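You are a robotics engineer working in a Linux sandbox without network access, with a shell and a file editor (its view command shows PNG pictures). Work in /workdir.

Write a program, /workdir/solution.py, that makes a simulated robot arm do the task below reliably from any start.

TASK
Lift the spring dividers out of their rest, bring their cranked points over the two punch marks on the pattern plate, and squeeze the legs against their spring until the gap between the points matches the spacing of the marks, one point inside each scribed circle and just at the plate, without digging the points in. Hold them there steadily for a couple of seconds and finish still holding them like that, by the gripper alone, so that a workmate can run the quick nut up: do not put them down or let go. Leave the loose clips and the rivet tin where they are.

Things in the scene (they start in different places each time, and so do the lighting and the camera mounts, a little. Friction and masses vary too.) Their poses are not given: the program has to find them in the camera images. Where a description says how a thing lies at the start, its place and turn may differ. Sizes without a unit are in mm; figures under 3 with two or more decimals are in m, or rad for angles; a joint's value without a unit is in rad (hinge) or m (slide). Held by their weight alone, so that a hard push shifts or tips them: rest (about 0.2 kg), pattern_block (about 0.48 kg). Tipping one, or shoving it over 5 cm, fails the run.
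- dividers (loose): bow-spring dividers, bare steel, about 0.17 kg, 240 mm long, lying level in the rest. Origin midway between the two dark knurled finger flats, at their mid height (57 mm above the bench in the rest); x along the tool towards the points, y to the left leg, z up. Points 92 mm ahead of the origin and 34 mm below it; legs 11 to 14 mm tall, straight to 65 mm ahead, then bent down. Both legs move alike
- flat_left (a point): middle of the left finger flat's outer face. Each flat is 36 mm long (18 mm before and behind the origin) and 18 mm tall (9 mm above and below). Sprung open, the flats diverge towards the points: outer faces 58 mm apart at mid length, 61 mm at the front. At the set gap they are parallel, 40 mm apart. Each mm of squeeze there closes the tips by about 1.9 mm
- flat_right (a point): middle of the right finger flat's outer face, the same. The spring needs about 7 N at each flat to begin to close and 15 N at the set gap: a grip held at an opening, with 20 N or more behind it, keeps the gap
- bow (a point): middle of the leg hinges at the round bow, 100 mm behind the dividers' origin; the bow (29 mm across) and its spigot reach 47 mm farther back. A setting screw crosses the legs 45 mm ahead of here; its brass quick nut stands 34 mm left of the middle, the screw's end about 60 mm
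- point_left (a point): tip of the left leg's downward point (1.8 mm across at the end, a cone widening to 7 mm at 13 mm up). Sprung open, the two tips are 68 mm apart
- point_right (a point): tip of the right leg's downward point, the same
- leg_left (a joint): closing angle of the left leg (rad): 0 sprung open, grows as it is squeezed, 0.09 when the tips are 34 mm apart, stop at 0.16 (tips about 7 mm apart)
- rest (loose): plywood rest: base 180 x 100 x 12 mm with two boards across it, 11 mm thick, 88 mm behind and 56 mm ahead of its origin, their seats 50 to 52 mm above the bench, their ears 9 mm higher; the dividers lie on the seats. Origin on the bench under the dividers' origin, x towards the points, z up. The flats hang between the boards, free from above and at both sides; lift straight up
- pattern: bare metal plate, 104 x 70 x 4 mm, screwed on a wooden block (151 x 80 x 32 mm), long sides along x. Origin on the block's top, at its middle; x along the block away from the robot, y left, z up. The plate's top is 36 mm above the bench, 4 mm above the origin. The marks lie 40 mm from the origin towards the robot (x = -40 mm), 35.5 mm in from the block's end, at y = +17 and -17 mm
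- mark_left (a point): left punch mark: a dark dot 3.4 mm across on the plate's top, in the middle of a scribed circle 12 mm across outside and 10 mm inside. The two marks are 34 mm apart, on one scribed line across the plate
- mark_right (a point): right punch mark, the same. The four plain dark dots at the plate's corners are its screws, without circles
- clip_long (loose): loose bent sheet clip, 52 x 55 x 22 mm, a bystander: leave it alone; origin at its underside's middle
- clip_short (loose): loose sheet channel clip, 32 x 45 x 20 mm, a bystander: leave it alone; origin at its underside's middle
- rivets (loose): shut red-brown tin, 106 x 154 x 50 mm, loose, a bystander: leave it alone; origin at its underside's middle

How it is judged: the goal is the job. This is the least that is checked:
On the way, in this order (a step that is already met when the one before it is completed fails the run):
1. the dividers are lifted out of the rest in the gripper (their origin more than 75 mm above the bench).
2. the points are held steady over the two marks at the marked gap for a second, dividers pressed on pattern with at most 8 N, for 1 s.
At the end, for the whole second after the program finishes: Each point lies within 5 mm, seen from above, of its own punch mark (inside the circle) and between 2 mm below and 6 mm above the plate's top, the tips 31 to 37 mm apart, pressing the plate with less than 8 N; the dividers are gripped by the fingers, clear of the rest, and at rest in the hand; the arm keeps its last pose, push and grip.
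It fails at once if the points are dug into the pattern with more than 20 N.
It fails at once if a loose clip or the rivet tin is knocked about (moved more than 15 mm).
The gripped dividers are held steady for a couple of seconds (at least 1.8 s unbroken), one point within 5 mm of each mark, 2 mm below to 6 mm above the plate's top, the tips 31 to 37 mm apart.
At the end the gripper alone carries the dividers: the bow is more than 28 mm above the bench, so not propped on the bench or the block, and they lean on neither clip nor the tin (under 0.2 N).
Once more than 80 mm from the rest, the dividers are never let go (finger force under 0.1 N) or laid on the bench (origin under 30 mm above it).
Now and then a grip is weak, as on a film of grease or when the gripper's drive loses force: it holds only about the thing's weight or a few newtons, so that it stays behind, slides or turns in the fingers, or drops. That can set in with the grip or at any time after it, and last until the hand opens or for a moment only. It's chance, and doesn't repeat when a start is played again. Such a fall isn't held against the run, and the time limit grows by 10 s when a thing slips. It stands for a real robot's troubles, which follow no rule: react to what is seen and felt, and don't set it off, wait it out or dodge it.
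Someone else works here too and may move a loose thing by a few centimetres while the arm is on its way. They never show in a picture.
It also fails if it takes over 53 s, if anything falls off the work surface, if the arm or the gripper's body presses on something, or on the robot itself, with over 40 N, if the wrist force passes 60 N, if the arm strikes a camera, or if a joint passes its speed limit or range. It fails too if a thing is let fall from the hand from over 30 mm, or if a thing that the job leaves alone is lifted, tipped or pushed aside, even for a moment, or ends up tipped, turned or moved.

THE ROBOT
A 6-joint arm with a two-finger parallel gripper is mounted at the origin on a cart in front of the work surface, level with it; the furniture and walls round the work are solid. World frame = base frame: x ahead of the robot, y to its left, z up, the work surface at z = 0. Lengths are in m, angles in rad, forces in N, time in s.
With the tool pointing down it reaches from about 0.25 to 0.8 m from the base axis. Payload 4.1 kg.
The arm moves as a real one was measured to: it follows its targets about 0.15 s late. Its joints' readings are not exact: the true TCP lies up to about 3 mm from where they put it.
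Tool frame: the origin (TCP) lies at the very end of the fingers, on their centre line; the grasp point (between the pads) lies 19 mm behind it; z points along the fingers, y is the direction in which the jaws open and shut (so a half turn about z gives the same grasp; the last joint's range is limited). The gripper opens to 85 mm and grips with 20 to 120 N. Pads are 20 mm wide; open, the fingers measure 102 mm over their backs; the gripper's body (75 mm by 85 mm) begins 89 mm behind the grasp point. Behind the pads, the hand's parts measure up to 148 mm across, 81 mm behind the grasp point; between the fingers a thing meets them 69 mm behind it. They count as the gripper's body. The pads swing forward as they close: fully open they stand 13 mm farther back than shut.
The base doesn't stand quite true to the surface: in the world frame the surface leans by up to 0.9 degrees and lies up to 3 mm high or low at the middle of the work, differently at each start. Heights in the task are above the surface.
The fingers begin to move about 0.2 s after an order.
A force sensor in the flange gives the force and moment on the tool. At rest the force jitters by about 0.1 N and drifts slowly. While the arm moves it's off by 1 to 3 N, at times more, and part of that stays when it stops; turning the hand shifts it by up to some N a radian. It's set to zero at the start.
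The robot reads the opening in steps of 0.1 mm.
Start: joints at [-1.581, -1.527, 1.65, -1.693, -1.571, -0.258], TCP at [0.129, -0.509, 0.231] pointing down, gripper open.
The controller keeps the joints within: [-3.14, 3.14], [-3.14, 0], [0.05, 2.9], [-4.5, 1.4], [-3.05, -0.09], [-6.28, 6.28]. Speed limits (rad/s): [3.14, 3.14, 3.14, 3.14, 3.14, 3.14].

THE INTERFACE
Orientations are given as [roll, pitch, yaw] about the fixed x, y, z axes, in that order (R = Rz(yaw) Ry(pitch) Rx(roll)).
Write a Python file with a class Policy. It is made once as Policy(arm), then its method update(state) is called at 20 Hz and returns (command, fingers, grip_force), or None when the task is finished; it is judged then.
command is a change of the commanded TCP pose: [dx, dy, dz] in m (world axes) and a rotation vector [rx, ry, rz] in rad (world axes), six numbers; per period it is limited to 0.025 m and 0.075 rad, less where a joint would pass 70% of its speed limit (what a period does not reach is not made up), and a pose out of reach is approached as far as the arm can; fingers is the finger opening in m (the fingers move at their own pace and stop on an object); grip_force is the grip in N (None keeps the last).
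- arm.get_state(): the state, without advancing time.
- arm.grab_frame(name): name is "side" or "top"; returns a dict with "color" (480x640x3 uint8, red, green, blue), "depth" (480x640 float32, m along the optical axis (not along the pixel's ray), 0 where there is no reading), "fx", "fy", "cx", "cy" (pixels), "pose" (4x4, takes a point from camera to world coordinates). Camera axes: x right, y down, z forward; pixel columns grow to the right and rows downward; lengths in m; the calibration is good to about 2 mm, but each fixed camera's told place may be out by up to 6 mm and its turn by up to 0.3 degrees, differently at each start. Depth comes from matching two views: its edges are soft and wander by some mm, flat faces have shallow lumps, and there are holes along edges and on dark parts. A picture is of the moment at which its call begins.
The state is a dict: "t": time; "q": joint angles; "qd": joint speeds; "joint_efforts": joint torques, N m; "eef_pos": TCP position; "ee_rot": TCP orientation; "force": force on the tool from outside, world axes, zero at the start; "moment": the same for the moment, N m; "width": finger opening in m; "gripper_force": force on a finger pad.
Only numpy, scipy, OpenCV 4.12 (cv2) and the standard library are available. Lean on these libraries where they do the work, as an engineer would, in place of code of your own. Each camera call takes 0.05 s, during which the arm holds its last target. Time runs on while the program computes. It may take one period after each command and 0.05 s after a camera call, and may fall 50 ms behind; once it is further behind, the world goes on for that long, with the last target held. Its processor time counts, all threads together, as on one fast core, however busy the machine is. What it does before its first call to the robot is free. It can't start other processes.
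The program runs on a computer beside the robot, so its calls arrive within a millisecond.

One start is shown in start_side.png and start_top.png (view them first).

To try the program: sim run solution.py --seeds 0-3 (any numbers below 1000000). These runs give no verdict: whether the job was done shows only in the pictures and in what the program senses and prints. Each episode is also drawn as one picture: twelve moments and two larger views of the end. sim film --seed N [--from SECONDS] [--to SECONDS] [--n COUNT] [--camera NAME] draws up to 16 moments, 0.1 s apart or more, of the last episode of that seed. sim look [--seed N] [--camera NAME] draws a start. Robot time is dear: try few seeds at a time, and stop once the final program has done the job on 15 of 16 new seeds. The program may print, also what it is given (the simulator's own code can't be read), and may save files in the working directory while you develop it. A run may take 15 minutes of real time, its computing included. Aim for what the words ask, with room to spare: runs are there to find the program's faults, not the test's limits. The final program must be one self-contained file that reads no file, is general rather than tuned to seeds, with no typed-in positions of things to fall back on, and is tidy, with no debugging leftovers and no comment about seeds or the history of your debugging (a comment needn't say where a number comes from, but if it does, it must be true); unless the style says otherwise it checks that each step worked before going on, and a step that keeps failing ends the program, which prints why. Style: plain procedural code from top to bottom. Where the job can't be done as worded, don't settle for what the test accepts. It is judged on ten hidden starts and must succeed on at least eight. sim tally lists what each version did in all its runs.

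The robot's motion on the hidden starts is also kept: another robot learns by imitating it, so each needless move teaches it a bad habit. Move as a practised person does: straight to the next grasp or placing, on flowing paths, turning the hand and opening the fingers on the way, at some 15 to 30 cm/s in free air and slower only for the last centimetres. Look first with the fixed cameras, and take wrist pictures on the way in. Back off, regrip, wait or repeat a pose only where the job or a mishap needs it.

View /workdir/start_side.png

View /workdir/start_top.png

```bash
cd /workdir; ls -la; sim --help; sim run --help; python3 -c "import cv2,scipy,numpy;print(cv2.__version__,scipy.__version__,numpy.__version__)"; nproc
```

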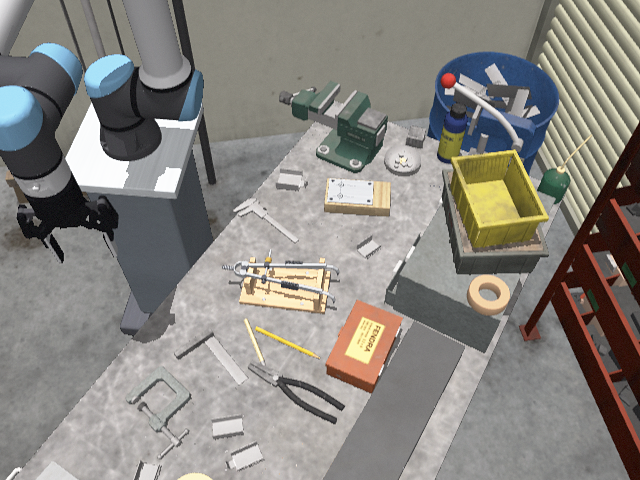

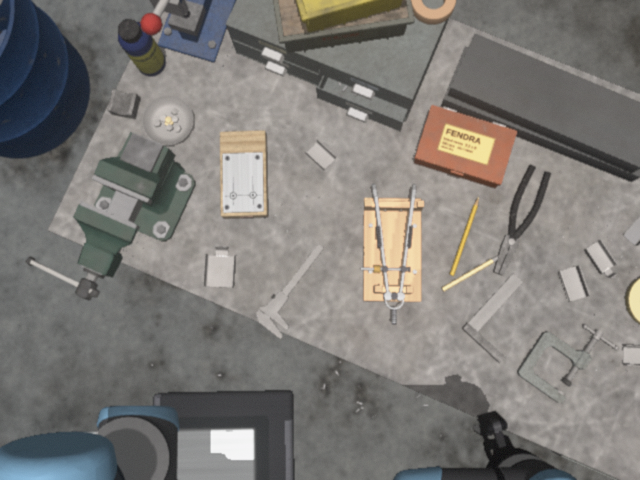

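```text
total 960
drwxr-xr-x  3 agent agent   4096 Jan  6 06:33 .
drwxr-xr-x 23 root  root    4096 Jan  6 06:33 ..
drwxr-xr-x  2 agent agent   4096 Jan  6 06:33 pics
-rw-r--r--  1 agent agent 522813 Jan  1  1970 start_side.png
-rw-r--r--  1 agent agent 445400 Jan  1  1970 start_top.png
usage: sim [-h] {run,look,film,tally} ...

positional arguments:
  {run,look,film,tally}

options:
  -h, --help            show this help message and exit
usage: sim run [-h] [--seeds SEEDS] [--film] program

positional arguments:
  program

options:
  -h, --help     show this help message and exit
  --seeds SEEDS
  --film
4.12.0 1.16.1 2.3.5
4
```

```bash
cd /workdir; mkdir -p data; cat > grab.py <<'E'
import numpy as np, pickle, time, os
class Policy:
    def __init__(s, arm):
        s.arm=arm
        d={'state':arm.get_state()}
        d['top']=[arm.grab_frame('top') for _ in range(3)]
        d['side']=[arm.grab_frame('side') for _ in range(3)]
        n=len(os.listdir('/workdir/data'))
        pickle.dump(d,open('/workdir/data/s%d_%d.pkl'%(n,os.getpid()),'wb'))
        print(d['state'])
        for k in('top','side'):
            f=d[k][0]; print(k,f['fx'],f['fy'],f['cx'],f['cy'],f['pose'])
    def update(s,st): return None
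E
sim look --help; sim film --help; sim run grab.py --seeds 0-5; ls data pics
```

```text
usage: sim look [-h] [--seed SEED] [--camera CAMERA]

options:
  -h, --help       show this help message and exit
  --seed SEED
  --camera CAMERA
usage: sim film [-h] [--seed SEED] [--from START] [--to STOP] [--n N]
                [--camera CAMERA]

options:
  -h, --help       show this help message and exit
  --seed SEED
  --from START
  --to STOP
  --n N
  --camera CAMERA
seed 0: ran (1.6 s)
  peaks (forces smoothed over 0.04 s; joint_speed as a share of its limit): {'wrist_N': 0.02, 'joint_speed': 0.0}
  printed:
    {'t': 0.0, 'q': array([-1.581108, -1.527108,  1.649616, -1.6932  , -1.5708  , -0.25812 ]), 'qd': array([ 7.40575303e-04, -8.53807681e-05, -7.30442070e-04, -1.24552831e-03,
           -3.59614876e-04, -1.42674422e-04]), 'joint_efforts': array([-8.28375537e-02, -2.45214078e+01, -2.29807272e+01, -2.57272801e+00,
           -8.35294050e-04,  1.71678671e-02]), 'eef_pos': array([ 0.12875772, -0.50894625,  0.23115494]), 'ee_rot': array([-3.14156957e+00,  1.01808248e-04, -1.32298800e+00]), 'force': array([0., 0., 0.]), 'moment': array([-4.26964389e-05, -6.00752536e-04,  3.63401457e-04]), 'gripper_force': 0.0, 'width': 0.085412}
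    top 794.8561912349514 794.8561912349514 331.3243578862165 227.21093510458843 [[ 0.00260829 -0.98645404  0.16401714  0.29316844]
     [-0.99997803 -0.00157348  0.00643879 -0.29922634]
     [-0.0060935  -0.16403033 -0.98643647  1.36463314]
     [ 0.          0.          0.          1.        ]]
    side 621.1521460996285 621.1521460996285 314.4452902772553 236.98318111655902 [[ 0.99324894  0.08407282 -0.07992681  0.59166176]
     [ 0.11512756 -0.79888547  0.5903623  -1.08803116]
     [-0.01421895 -0.59557851 -0.80317125  1.11753736]
     [ 0.          0.          0.          1.        ]]
seed 1: ran (1.6 s)
  peaks (forces smoothed over 0.04 s; joint_speed as a share of its limit): {'wrist_N': 0.03, 'joint_speed': 0.0}
  printed:
    {'t': 0.0, 'q': array([-1.581096, -1.527096,  1.649604, -1.693212, -1.5708  , -0.258096]), 'qd': array([ 3.28777558e-04,  3.68249864e-05, -8.49501433e-04,  8.62686766e-04,
            8.54703340e-04,  9.82856824e-04]), 'joint_efforts': array([  0.37891777, -24.95773524, -22.91877919,  -2.55050091,
             0.06681242,   0.03994716]), 'eef_pos': array([ 0.12876373, -0.50895351,  0.23115592]), 'ee_rot': array([-3.14157264e+00,  9.02062690e-05, -1.32300000e+00]), 'force': array([0., 0., 0.]), 'moment': array([0.00696306, 0.00464177, 0.00262376]), 'gripper_force': 0.0, 'width': 0.085412}
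    top 794.8561912349514 794.8561912349514 331.3243578862165 227.21093510458843 [[-0.01907571 -0.9916325   0.12767576  0.30946271]
     [-0.99980511  0.01826982 -0.00748019 -0.29740845]
     [ 0.00508499 -0.12779357 -0.99178775  1.35963045]
     [ 0.          0.          0.          1.        ]]
    side 621.1521460996285 621.1521460996285 314.4452902772553 236.98318111655902 [[ 0.98894385  0.10959202 -0.09989819  0.62317175]
     [ 0.1469461  -0.81474469  0.56089031 -1.0727408 ]
     [-0.01992242 -0.56936867 -0.82184087  1.14361007]
     [ 0.          0.          0.          1.        ]]
seed 2: ran (1.6 s)
  peaks (forces smoothed over 0.04 s; joint_speed as a share of its limit): {'wrist_N': 0.02, 'joint_speed': 0.0}
  printed:
    {'t': 0.0, 'q': array([-1.581084, -1.527096,  1.649604, -1.6932  , -1.570812, -0.258084]), 'qd': array([ 4.18745492e-05, -2.47610073e-04,  5.32398540e-04, -1.03323444e-04,
            5.31225266e-04, -7.33264501e-04]), 'joint_efforts': array([-1.88896779e-01, -2.45288918e+01, -2.29909270e+01, -2.57725389e+00,
           -1.86401042e-03, -3.09315209e-02]), 'eef_pos': array([ 0.12876618, -0.50894822,  0.23115472]), 'ee_rot': array([-3.14158118e+00,  1.04871820e-04, -1.32300000e+00]), 'force': array([0., 0., 0.]), 'moment': array([-0.00010689,  0.00101158,  0.00076283]), 'gripper_force': 0.0, 'width': 0.085412}
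    top 794.8561912349514 794.8561912349514 331.3243578862165 227.21093510458843 [[-0.02907297 -0.98626361  0.1626003   0.27520539]
     [-0.99941615  0.03160185  0.01298743 -0.32046883]
     [-0.0179475  -0.16212778 -0.98660654  1.3849322 ]
     [ 0.          0.          0.          1.        ]]
    side 621.1521460996285 621.1521460996285 314.4452902772553 236.98318111655902 [[ 0.99280374  0.09254855 -0.0759967   0.61103458]
     [ 0.11967679 -0.78938767  0.60211674 -1.09055144]
     [-0.00426583 -0.60687879 -0.79478295  1.13125727]
     [ 0.          0.          0.          1.        ]]
seed 3: ran (1.6 s)
  peaks (forces smoothed over 0.04 s; joint_speed as a share of its limit): {'wrist_N': 0.03, 'joint_speed': 0.0}
  printed:
    {'t': 0.0, 'q': array([-1.581096, -1.527096,  1.649604, -1.6932  , -1.570776, -0.258096]), 'qd': array([-0.0002134 ,  0.00049128, -0.00035023,  0.00107723, -0.00025442,
           -0.00039851]), 'joint_efforts': array([-4.39043595e-01, -2.48327494e+01, -2.29739084e+01, -2.51908762e+00,
           -2.63005546e-03, -6.08893584e-03]), 'eef_pos': array([ 0.12877118, -0.50894988,  0.23115472]), 'ee_rot': array([-3.14154637e+00,  9.56830395e-05, -1.32300000e+00]), 'force': array([0., 0., 0.]), 'moment': array([-0.00548163,  0.00085857,  0.00417879]), 'gripper_force': 0.0, 'width': 0.085412}
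    top 794.8561912349514 794.8561912349514 331.3243578862165 227.21093510458843 [[-0.01228138 -0.98673091  0.16189897  0.27358846]
     [-0.99988384  0.0135804   0.00691938 -0.31242738]
     [-0.00902622 -0.16179519 -0.98678308  1.3755304 ]
     [ 0.          0.          0.          1.        ]]
    side 621.1521460996285 621.1521460996285 314.4452902772553 236.98318111655902 [[ 0.99087199  0.12437349 -0.05199931  0.57410006]
     [ 0.13106202 -0.7985189   0.58752899 -1.08608822]
     [ 0.0315506  -0.58898116 -0.80753065  1.13189613]
     [ 0.          0.          0.          1.        ]]
seed 4: ran (1.6 s)
  peaks (forces smoothed over 0.04 s; joint_speed as a share of its limit): {'wrist_N': 0.02, 'joint_speed': 0.0}
  printed:
    {'t': 0.0, 'q': array([-1.581096, -1.527096,  1.649604, -1.693188, -1.570788, -0.258096]), 'qd': array([-5.39455138e-04,  9.63061866e-05, -2.55748266e-04, -3.46219742e-04,
           -3.17339693e-04,  2.69282293e-04]), 'joint_efforts': array([ 3.00027675e-01, -2.51019588e+01, -2.29446730e+01, -2.53791411e+00,
           -2.11858251e-02, -2.34381069e-02]), 'eef_pos': array([ 0.12876751, -0.50894614,  0.23115352]), 'ee_rot': array([-3.14155491e+00,  1.10348453e-04, -1.32300000e+00]), 'force': array([0., 0., 0.]), 'moment': array([ 0.0009724 , -0.00181871,  0.00851067]), 'gripper_force': 0.0, 'width': 0.085412}
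    top 794.8561912349514 794.8561912349514 331.3243578862165 227.21093510458843 [[-0.03255048 -0.98700501  0.1573581   0.30672782]
     [-0.99944799  0.03109679 -0.01169195 -0.29672938]
     [ 0.00664668 -0.15765181 -0.98747239  1.35861911]
     [ 0.          0.          0.          1.        ]]
    side 621.1521460996285 621.1521460996285 314.4452902772553 236.98318111655902 [[ 0.989985    0.11709269 -0.07886067  0.60808838]
     [ 0.14113873 -0.8086893   0.57105295 -1.06937422]
     [ 0.00309234 -0.57646415 -0.81711659  1.14922457]
     [ 0.          0.          0.          1.        ]]
seed 5: ran (1.6 s)
  peaks (forces smoothed over 0.04 s; joint_speed as a share of its limit): {'wrist_N': 0.02, 'joint_speed': 0.0}
  printed:
    {'t': 0.0, 'q': array([-1.581096, -1.527108,  1.649604, -1.693212, -1.570788, -0.25812 ]), 'qd': array([-7.55097203e-05,  1.12848249e-03, -4.40474635e-04, -7.95781383e-04,
            5.09121514e-04, -2.95644670e-05]), 'joint_efforts': array([-1.57811913e-01, -2.45403245e+01, -2.30531974e+01, -2.54442792e+00,
           -4.66654103e-02,  1.99917166e-02]), 'eef_pos': array([ 0.12876744, -0.50895273,  0.23116201]), 'ee_rot': array([-3.14156410e+00,  7.55401702e-05, -1.32297600e+00]), 'force': array([0., 0., 0.]), 'moment': array([-0.00819059, -0.00288072, -0.00069877]), 'gripper_force': 0.0, 'width': 0.085412}
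    top 794.8561912349514 794.8561912349514 331.3243578862165 227.21093510458843 [[-0.01967148 -0.98502496  0.17128591  0.26958684]
     [-0.99973458  0.02143401  0.00844657 -0.31796534]
     [-0.01199142 -0.17107429 -0.98518516  1.38308413]
     [ 0.          0.          0.          1.        ]]
    side 621.1521460996285 621.1521460996285 314.4452902772553 236.98318111655902 [[ 0.98902282  0.11050552 -0.09809376  0.62022024]
     [ 0.14742417 -0.78287275  0.60446371 -1.09837526]
     [-0.00999835 -0.6122898  -0.7905702   1.11942332]
     [ 0.          0.          0.          1.        ]]
6 run
data:
s0_869.pkl
s1_871.pkl
s2_872.pkl
s3_870.pkl
s4_910.pkl
s5_908.pkl

pics:
```

```bash
cd /workdir; cat > v.py <<'E'
import pickle,glob,cv2,numpy as np
D=[pickle.load(open(f,'rb')) for f in sorted(glob.glob('data/s*.pkl'))]
for d in D: print(d['top'][0]['pose'][:3,3])
for k in('top','side'):
    ims=[d[k][0]['color'][...,::-1] for d in D]
    cv2.imwrite('m_%s.png'%k,np.vstack([np.hstack(ims[:3]),np.hstack(ims[3:6])]))
E
python3 v.py
```

View /workdir/m_top.png

View /workdir/m_side.png

```text
[ 0.30946271 -0.29740845  1.35963045]
[ 0.27358846 -0.31242738  1.3755304 ]
[ 0.27520539 -0.32046883  1.3849322 ]
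[ 0.29316844 -0.29922634  1.36463314]
[ 0.26958684 -0.31796534  1.38308413]
[ 0.30672782 -0.29672938  1.35861911]
```

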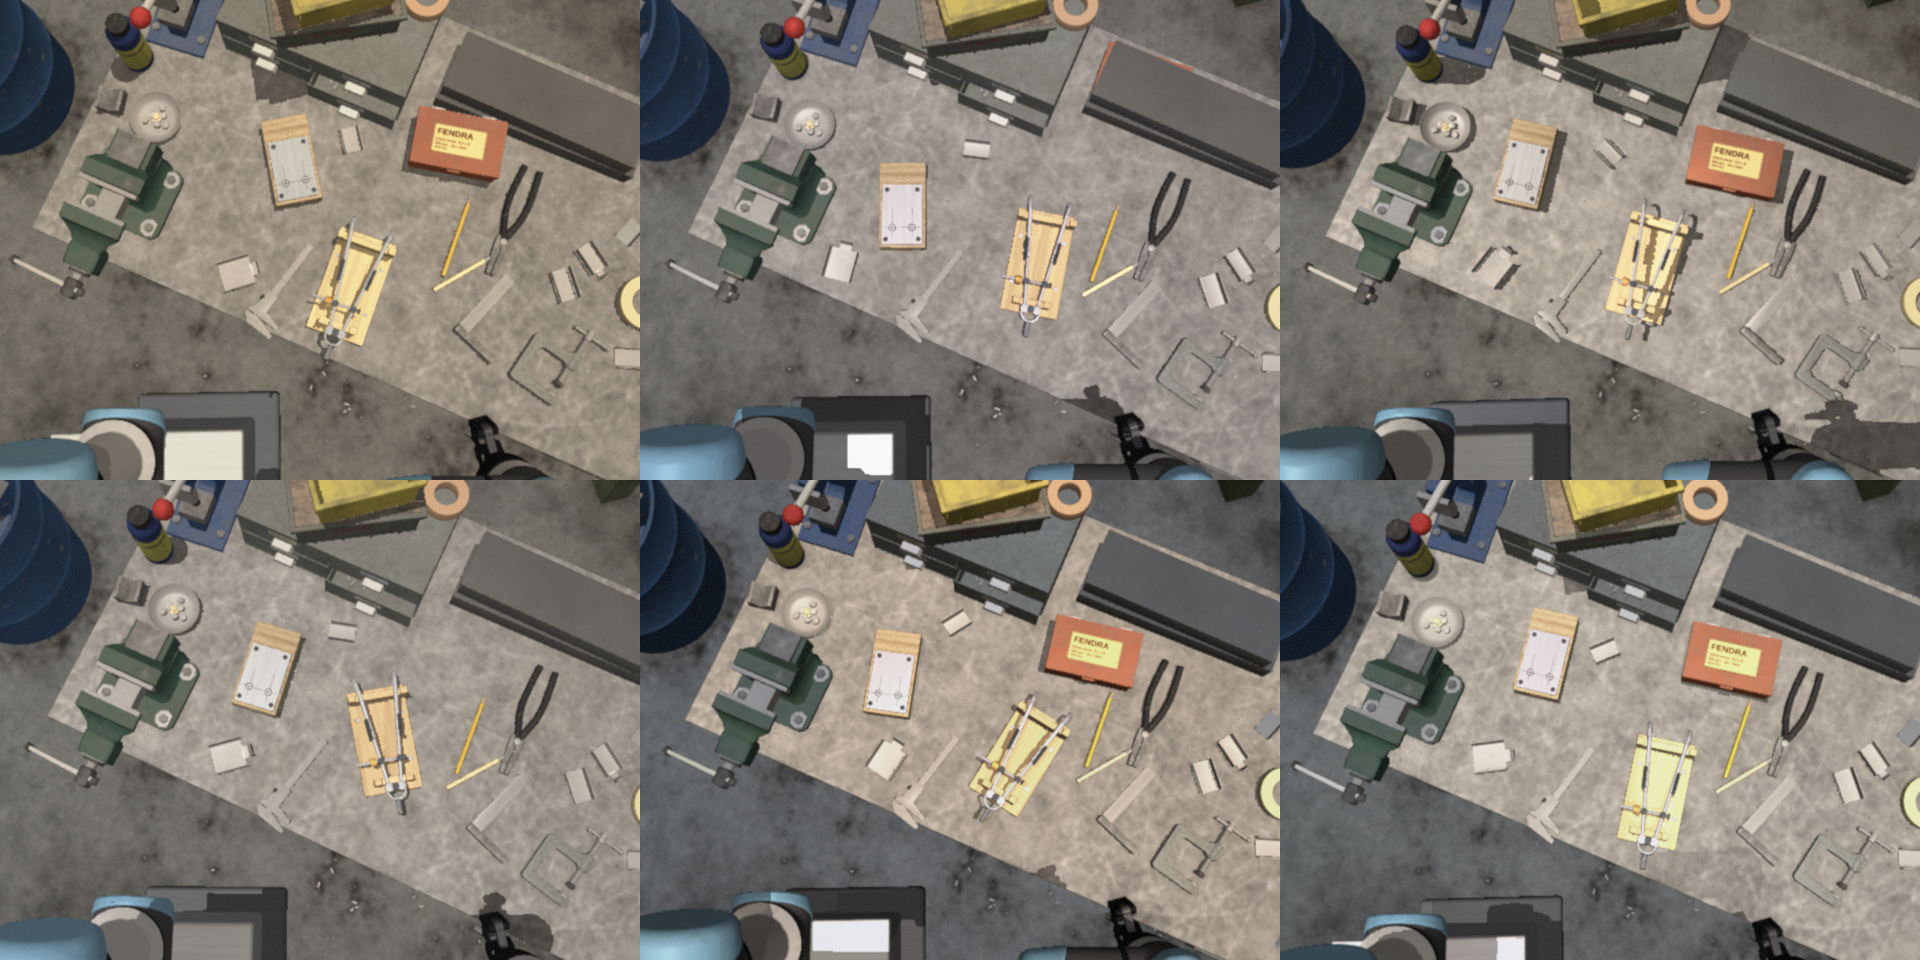

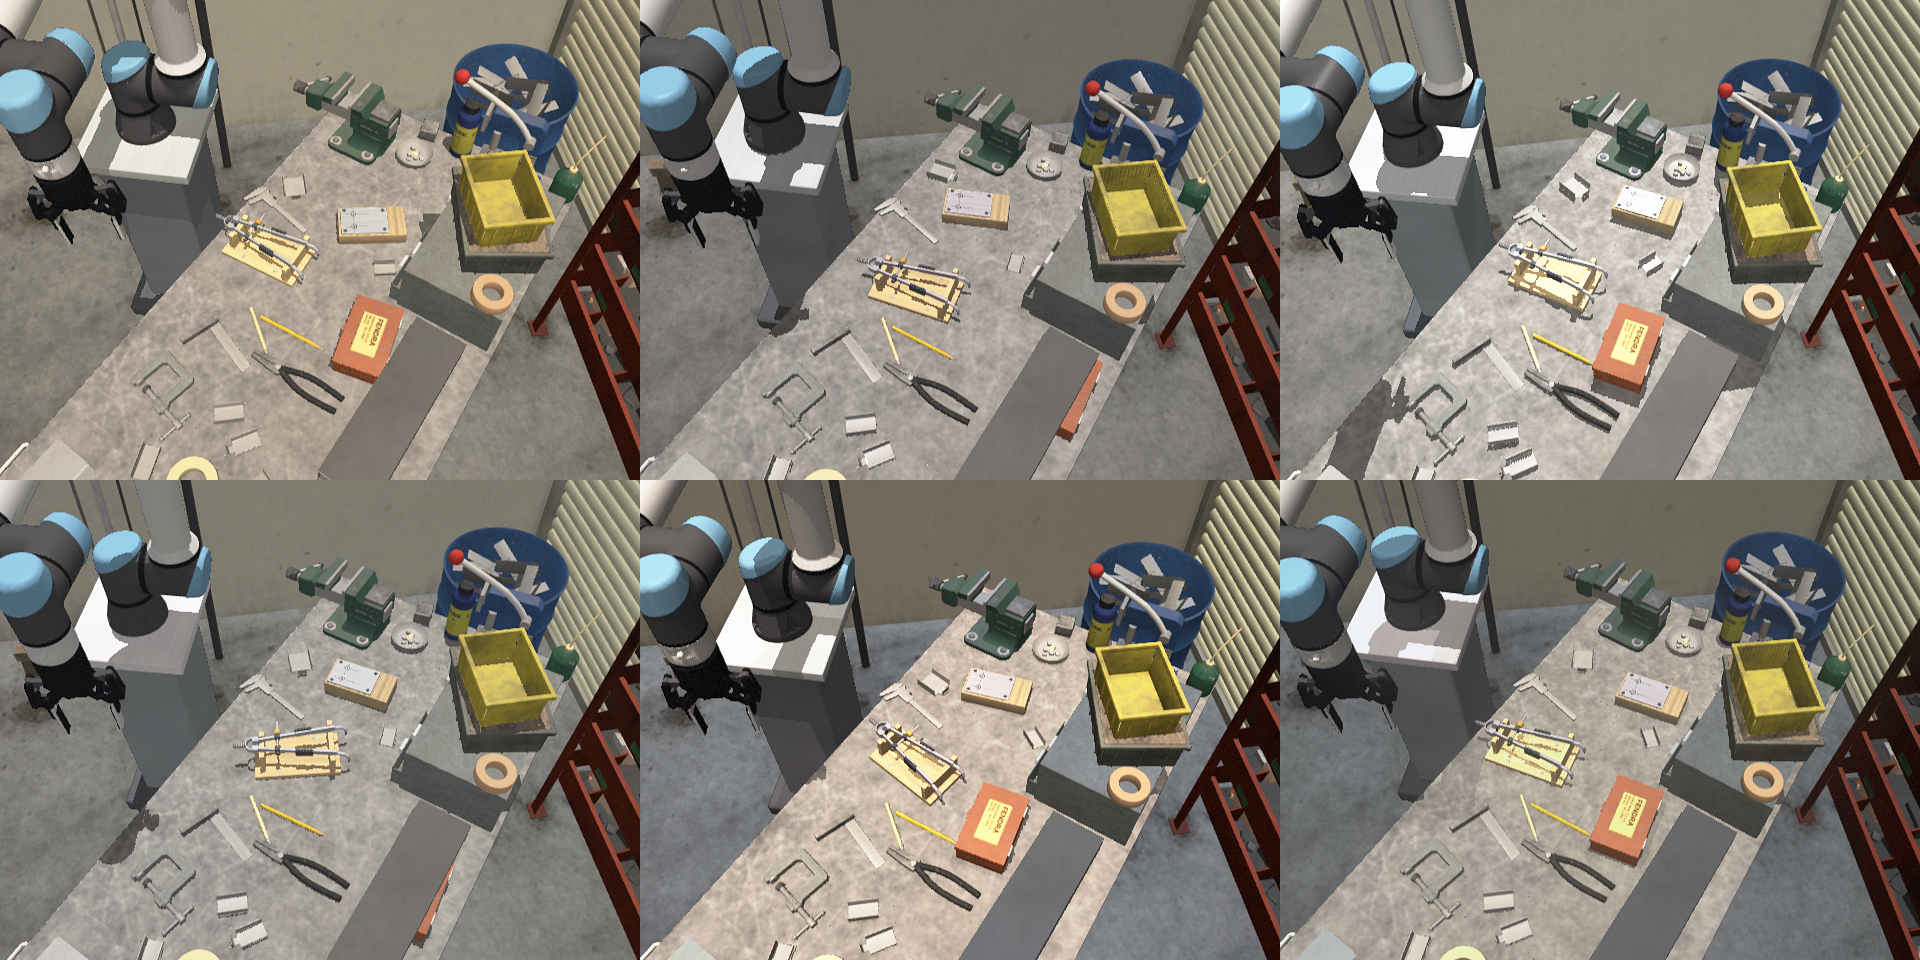

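```bash
cd /workdir; cat > v2.py <<'E'
import pickle,glob,cv2,numpy as np
D=[pickle.load(open(f,'rb')) for f in sorted(glob.glob('data/s*.pkl'))]
def cloud(f):
    v,u=np.mgrid[:480,:640];z=f['depth']
    P=np.stack([(u-f['cx'])/f['fx']*z,(v-f['cy'])/f['fy']*z,z],-1)
    return P@f['pose'][:3,:3].T+f['pose'][:3,3]
def crop(f,x0,y0,w,h,s):
    c=cv2.resize(f['color'][y0:y0+h,x0:x0+w,::-1],None,fx=s,fy=s,interpolation=cv2.INTER_CUBIC)
    z=cloud(f)[y0:y0+h,x0:x0+w,2]
    zi=cv2.applyColorMap(np.clip((z+.01)/.09*255,0,255).astype(np.uint8),cv2.COLORMAP_TURBO);zi[f['depth'][y0:y0+h,x0:x0+w]==0]=0
    return np.hstack([c,cv2.resize(zi,None,fx=s,fy=s,interpolation=cv2.INTER_NEAREST)])
if __name__=='__main__':
  d=D[1]
  cv2.imwrite('a.png',np.vstack([crop(d['top'][0],220,150,240,200,4),crop(d['side'][0],200,170,240,170,4)]))
  print([np.abs(d['top'][0][k].astype(float)-d['top'][1][k]).mean() for k in('color','depth')])
  print([np.abs(d['side'][0][k].astype(float)-d['side'][1][k]).mean() for k in('color','depth')])
E
python3 v2.py
```

View /workdir/a.png

```text
[np.float64(1.4581011284722223), np.float64(0.06813717823669625)]
[np.float64(1.664152560763889), np.float64(0.09398013193761774)]
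```

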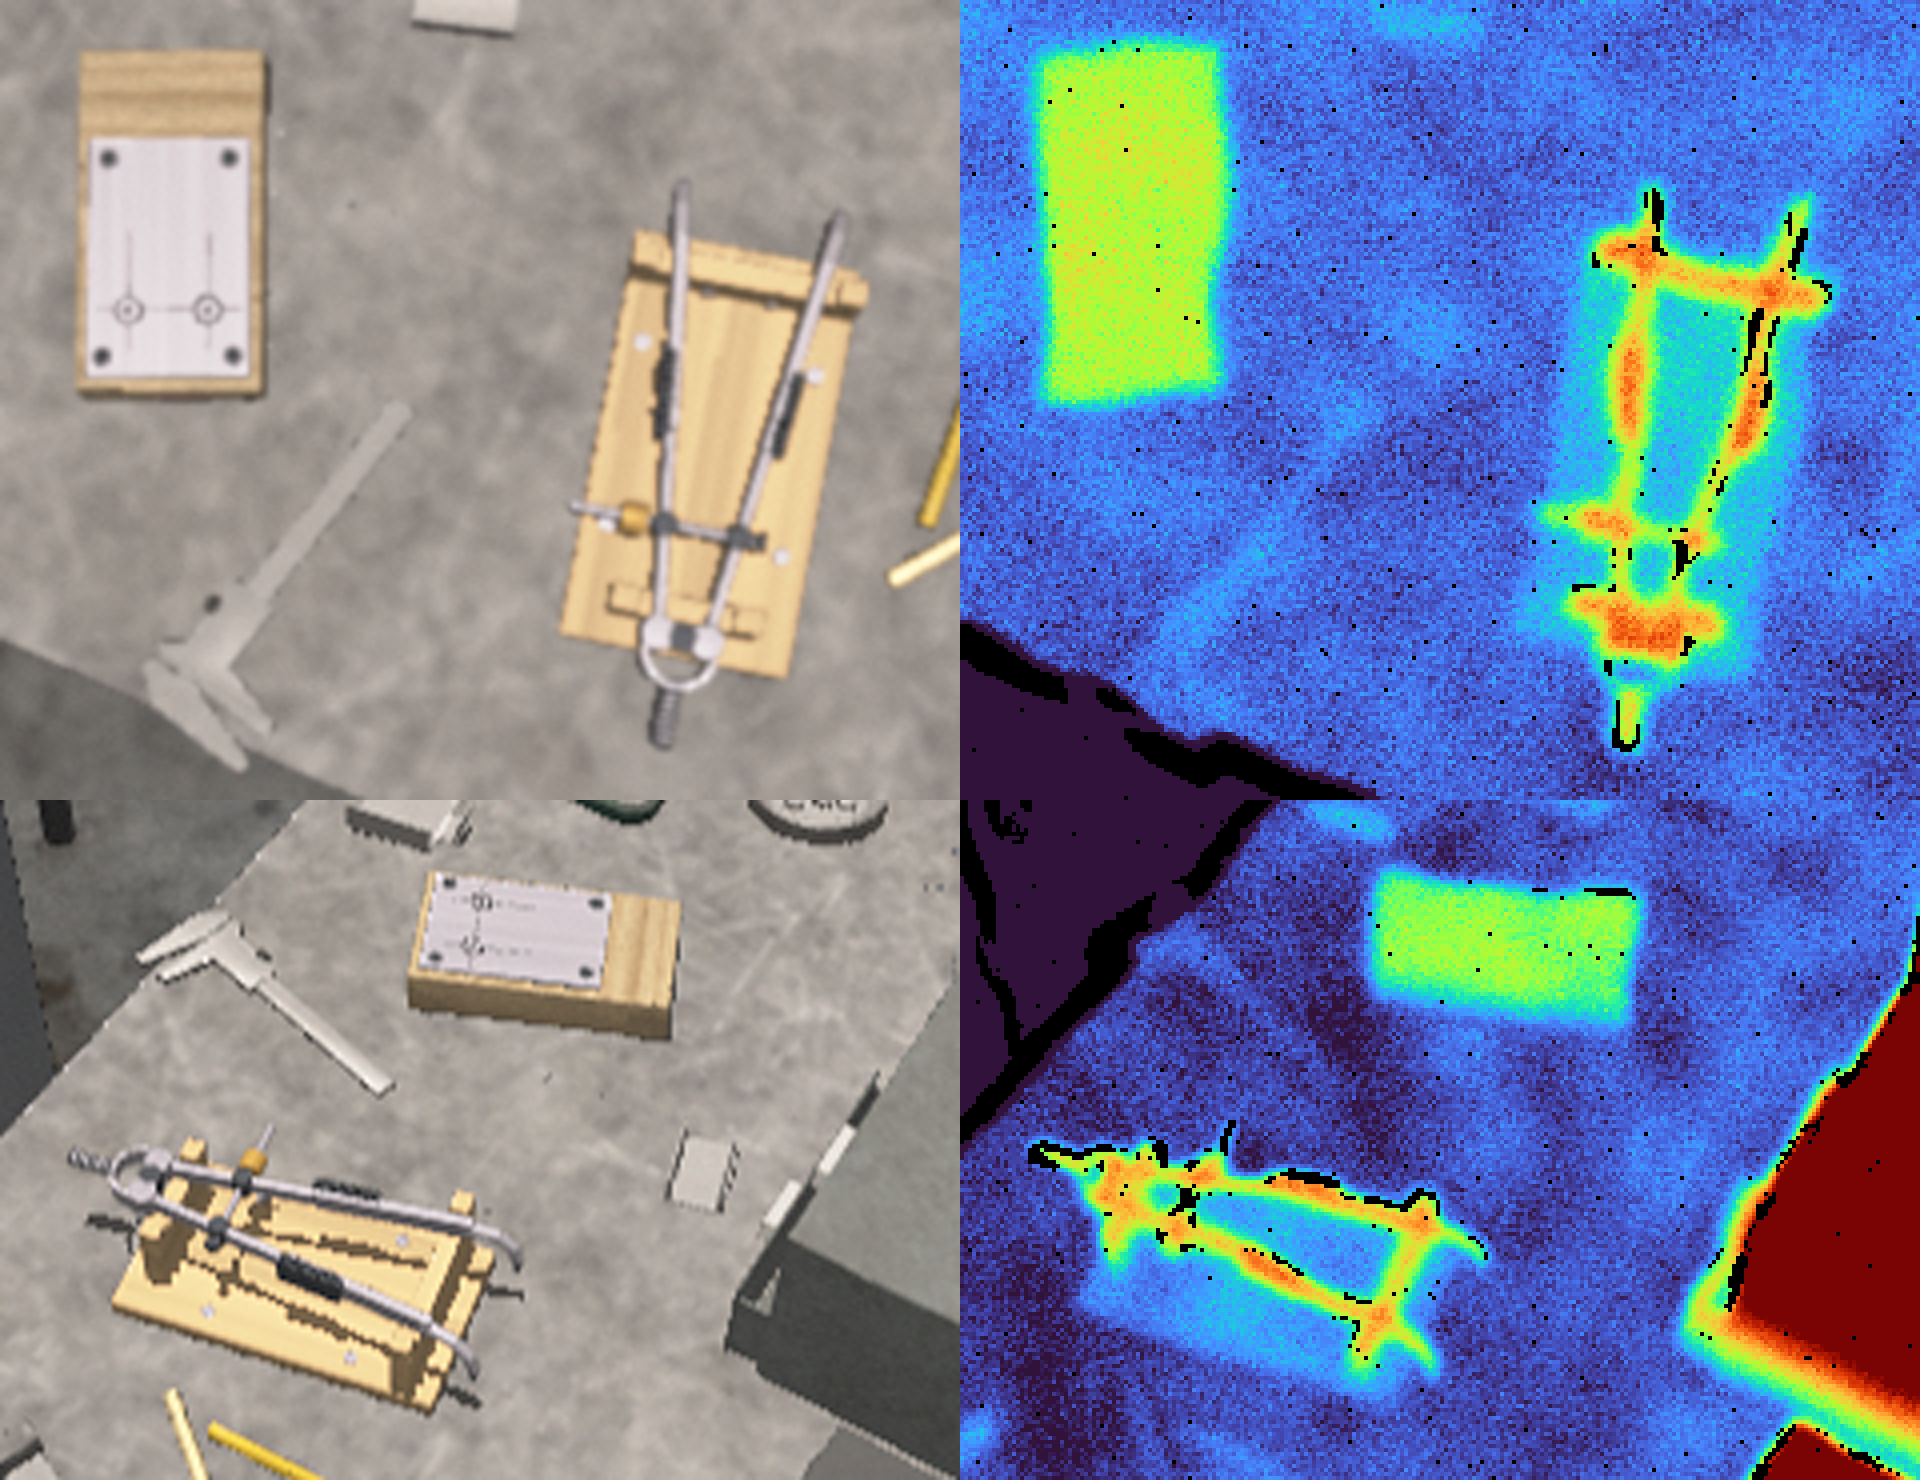

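```bash
cd /workdir; cat > c.py <<'E'
import pickle,glob,cv2,numpy as np
D=[pickle.load(open(f,'rb')) for f in sorted(glob.glob('data/s*.pkl'))]
def cloud(f):
    v,u=np.mgrid[:480,:640];z=f['depth']
    P=np.stack([(u-f['cx'])/f['fx']*z,(v-f['cy'])/f['fy']*z,z],-1)
    return P@f['pose'][:3,:3].T+f['pose'][:3,3]
def proj(f,P):
    Q=(P-f['pose'][:3,3])@f['pose'][:3,:3]
    return np.stack([Q[...,0]/Q[...,2]*f['fx']+f['cx'],Q[...,1]/Q[...,2]*f['fy']+f['cy']],-1)
def plane(f):
    P=cloud(f)[f['depth']>0]
    P=P[(abs(P[:,2])<.025)&(P[:,0]>.25)&(P[:,0]<.8)&(P[:,1]>-.65)&(P[:,1]<.15)]
    A=np.c_[P[:,:2],np.ones(len(P))];k=np.ones(len(P),bool)
    for tol in(.012,.007,.005,.004,.004):
        c=np.linalg.lstsq(A[k],P[k,2],rcond=None)[0];k=abs(A@c-P[:,2])<tol
    return c
def rect(f,c,h,x,y,yaw,L,W,res,interp=cv2.INTER_CUBIC,img=None):
    b,a=np.mgrid[W:-W:-res,-L:L:res]
    X=x+a*np.cos(yaw)-b*np.sin(yaw);Y=y+a*np.sin(yaw)+b*np.cos(yaw)
    uv=proj(f,np.stack([X,Y,c[0]*X+c[1]*Y+c[2]+h],-1)).astype(np.float32)
    return cv2.remap(f['color'][...,::-1].copy() if img is None else img,uv,None,interp)
E
cat > v3.py <<'E'
from c import *
rows=[]
for d in D:
    r=[]
    for k in('top','side'):
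        f=d[k][0];c=plane(f);print(k,np.degrees(c[:2]).round(2),round(1000*c@[.5,-.25,1],1),end=' ')
        r.append(rect(f,c,.046,.55,-.25,0,.25,.3,.001))
    print()
    rows.append(cv2.addWeighted(r[0],.5,r[1],.5,0))
cv2.imwrite('a.png',np.vstack([np.hstack(rows[:3]),np.hstack(rows[3:])]))
E
python3 v3.py
```

View /workdir/a.png

```text
top [-0.82  0.08] -2.2 side [-0.78 -0.13] -1.5 
top [0.63 0.01] 2.7 side [0.81 0.03] -2.7 
top [0.33 0.64] 1.9 side [0.41 0.92] -0.6 
top [-0.08  0.55] 10.1 side [-0.29  0.65] 5.8 
top [0.02 0.67] -4.2 side [-0.04  1.  ] 6.9 
top [-0.6  -0.14] -2.1 side [-0.63  0.14] 4.7
```

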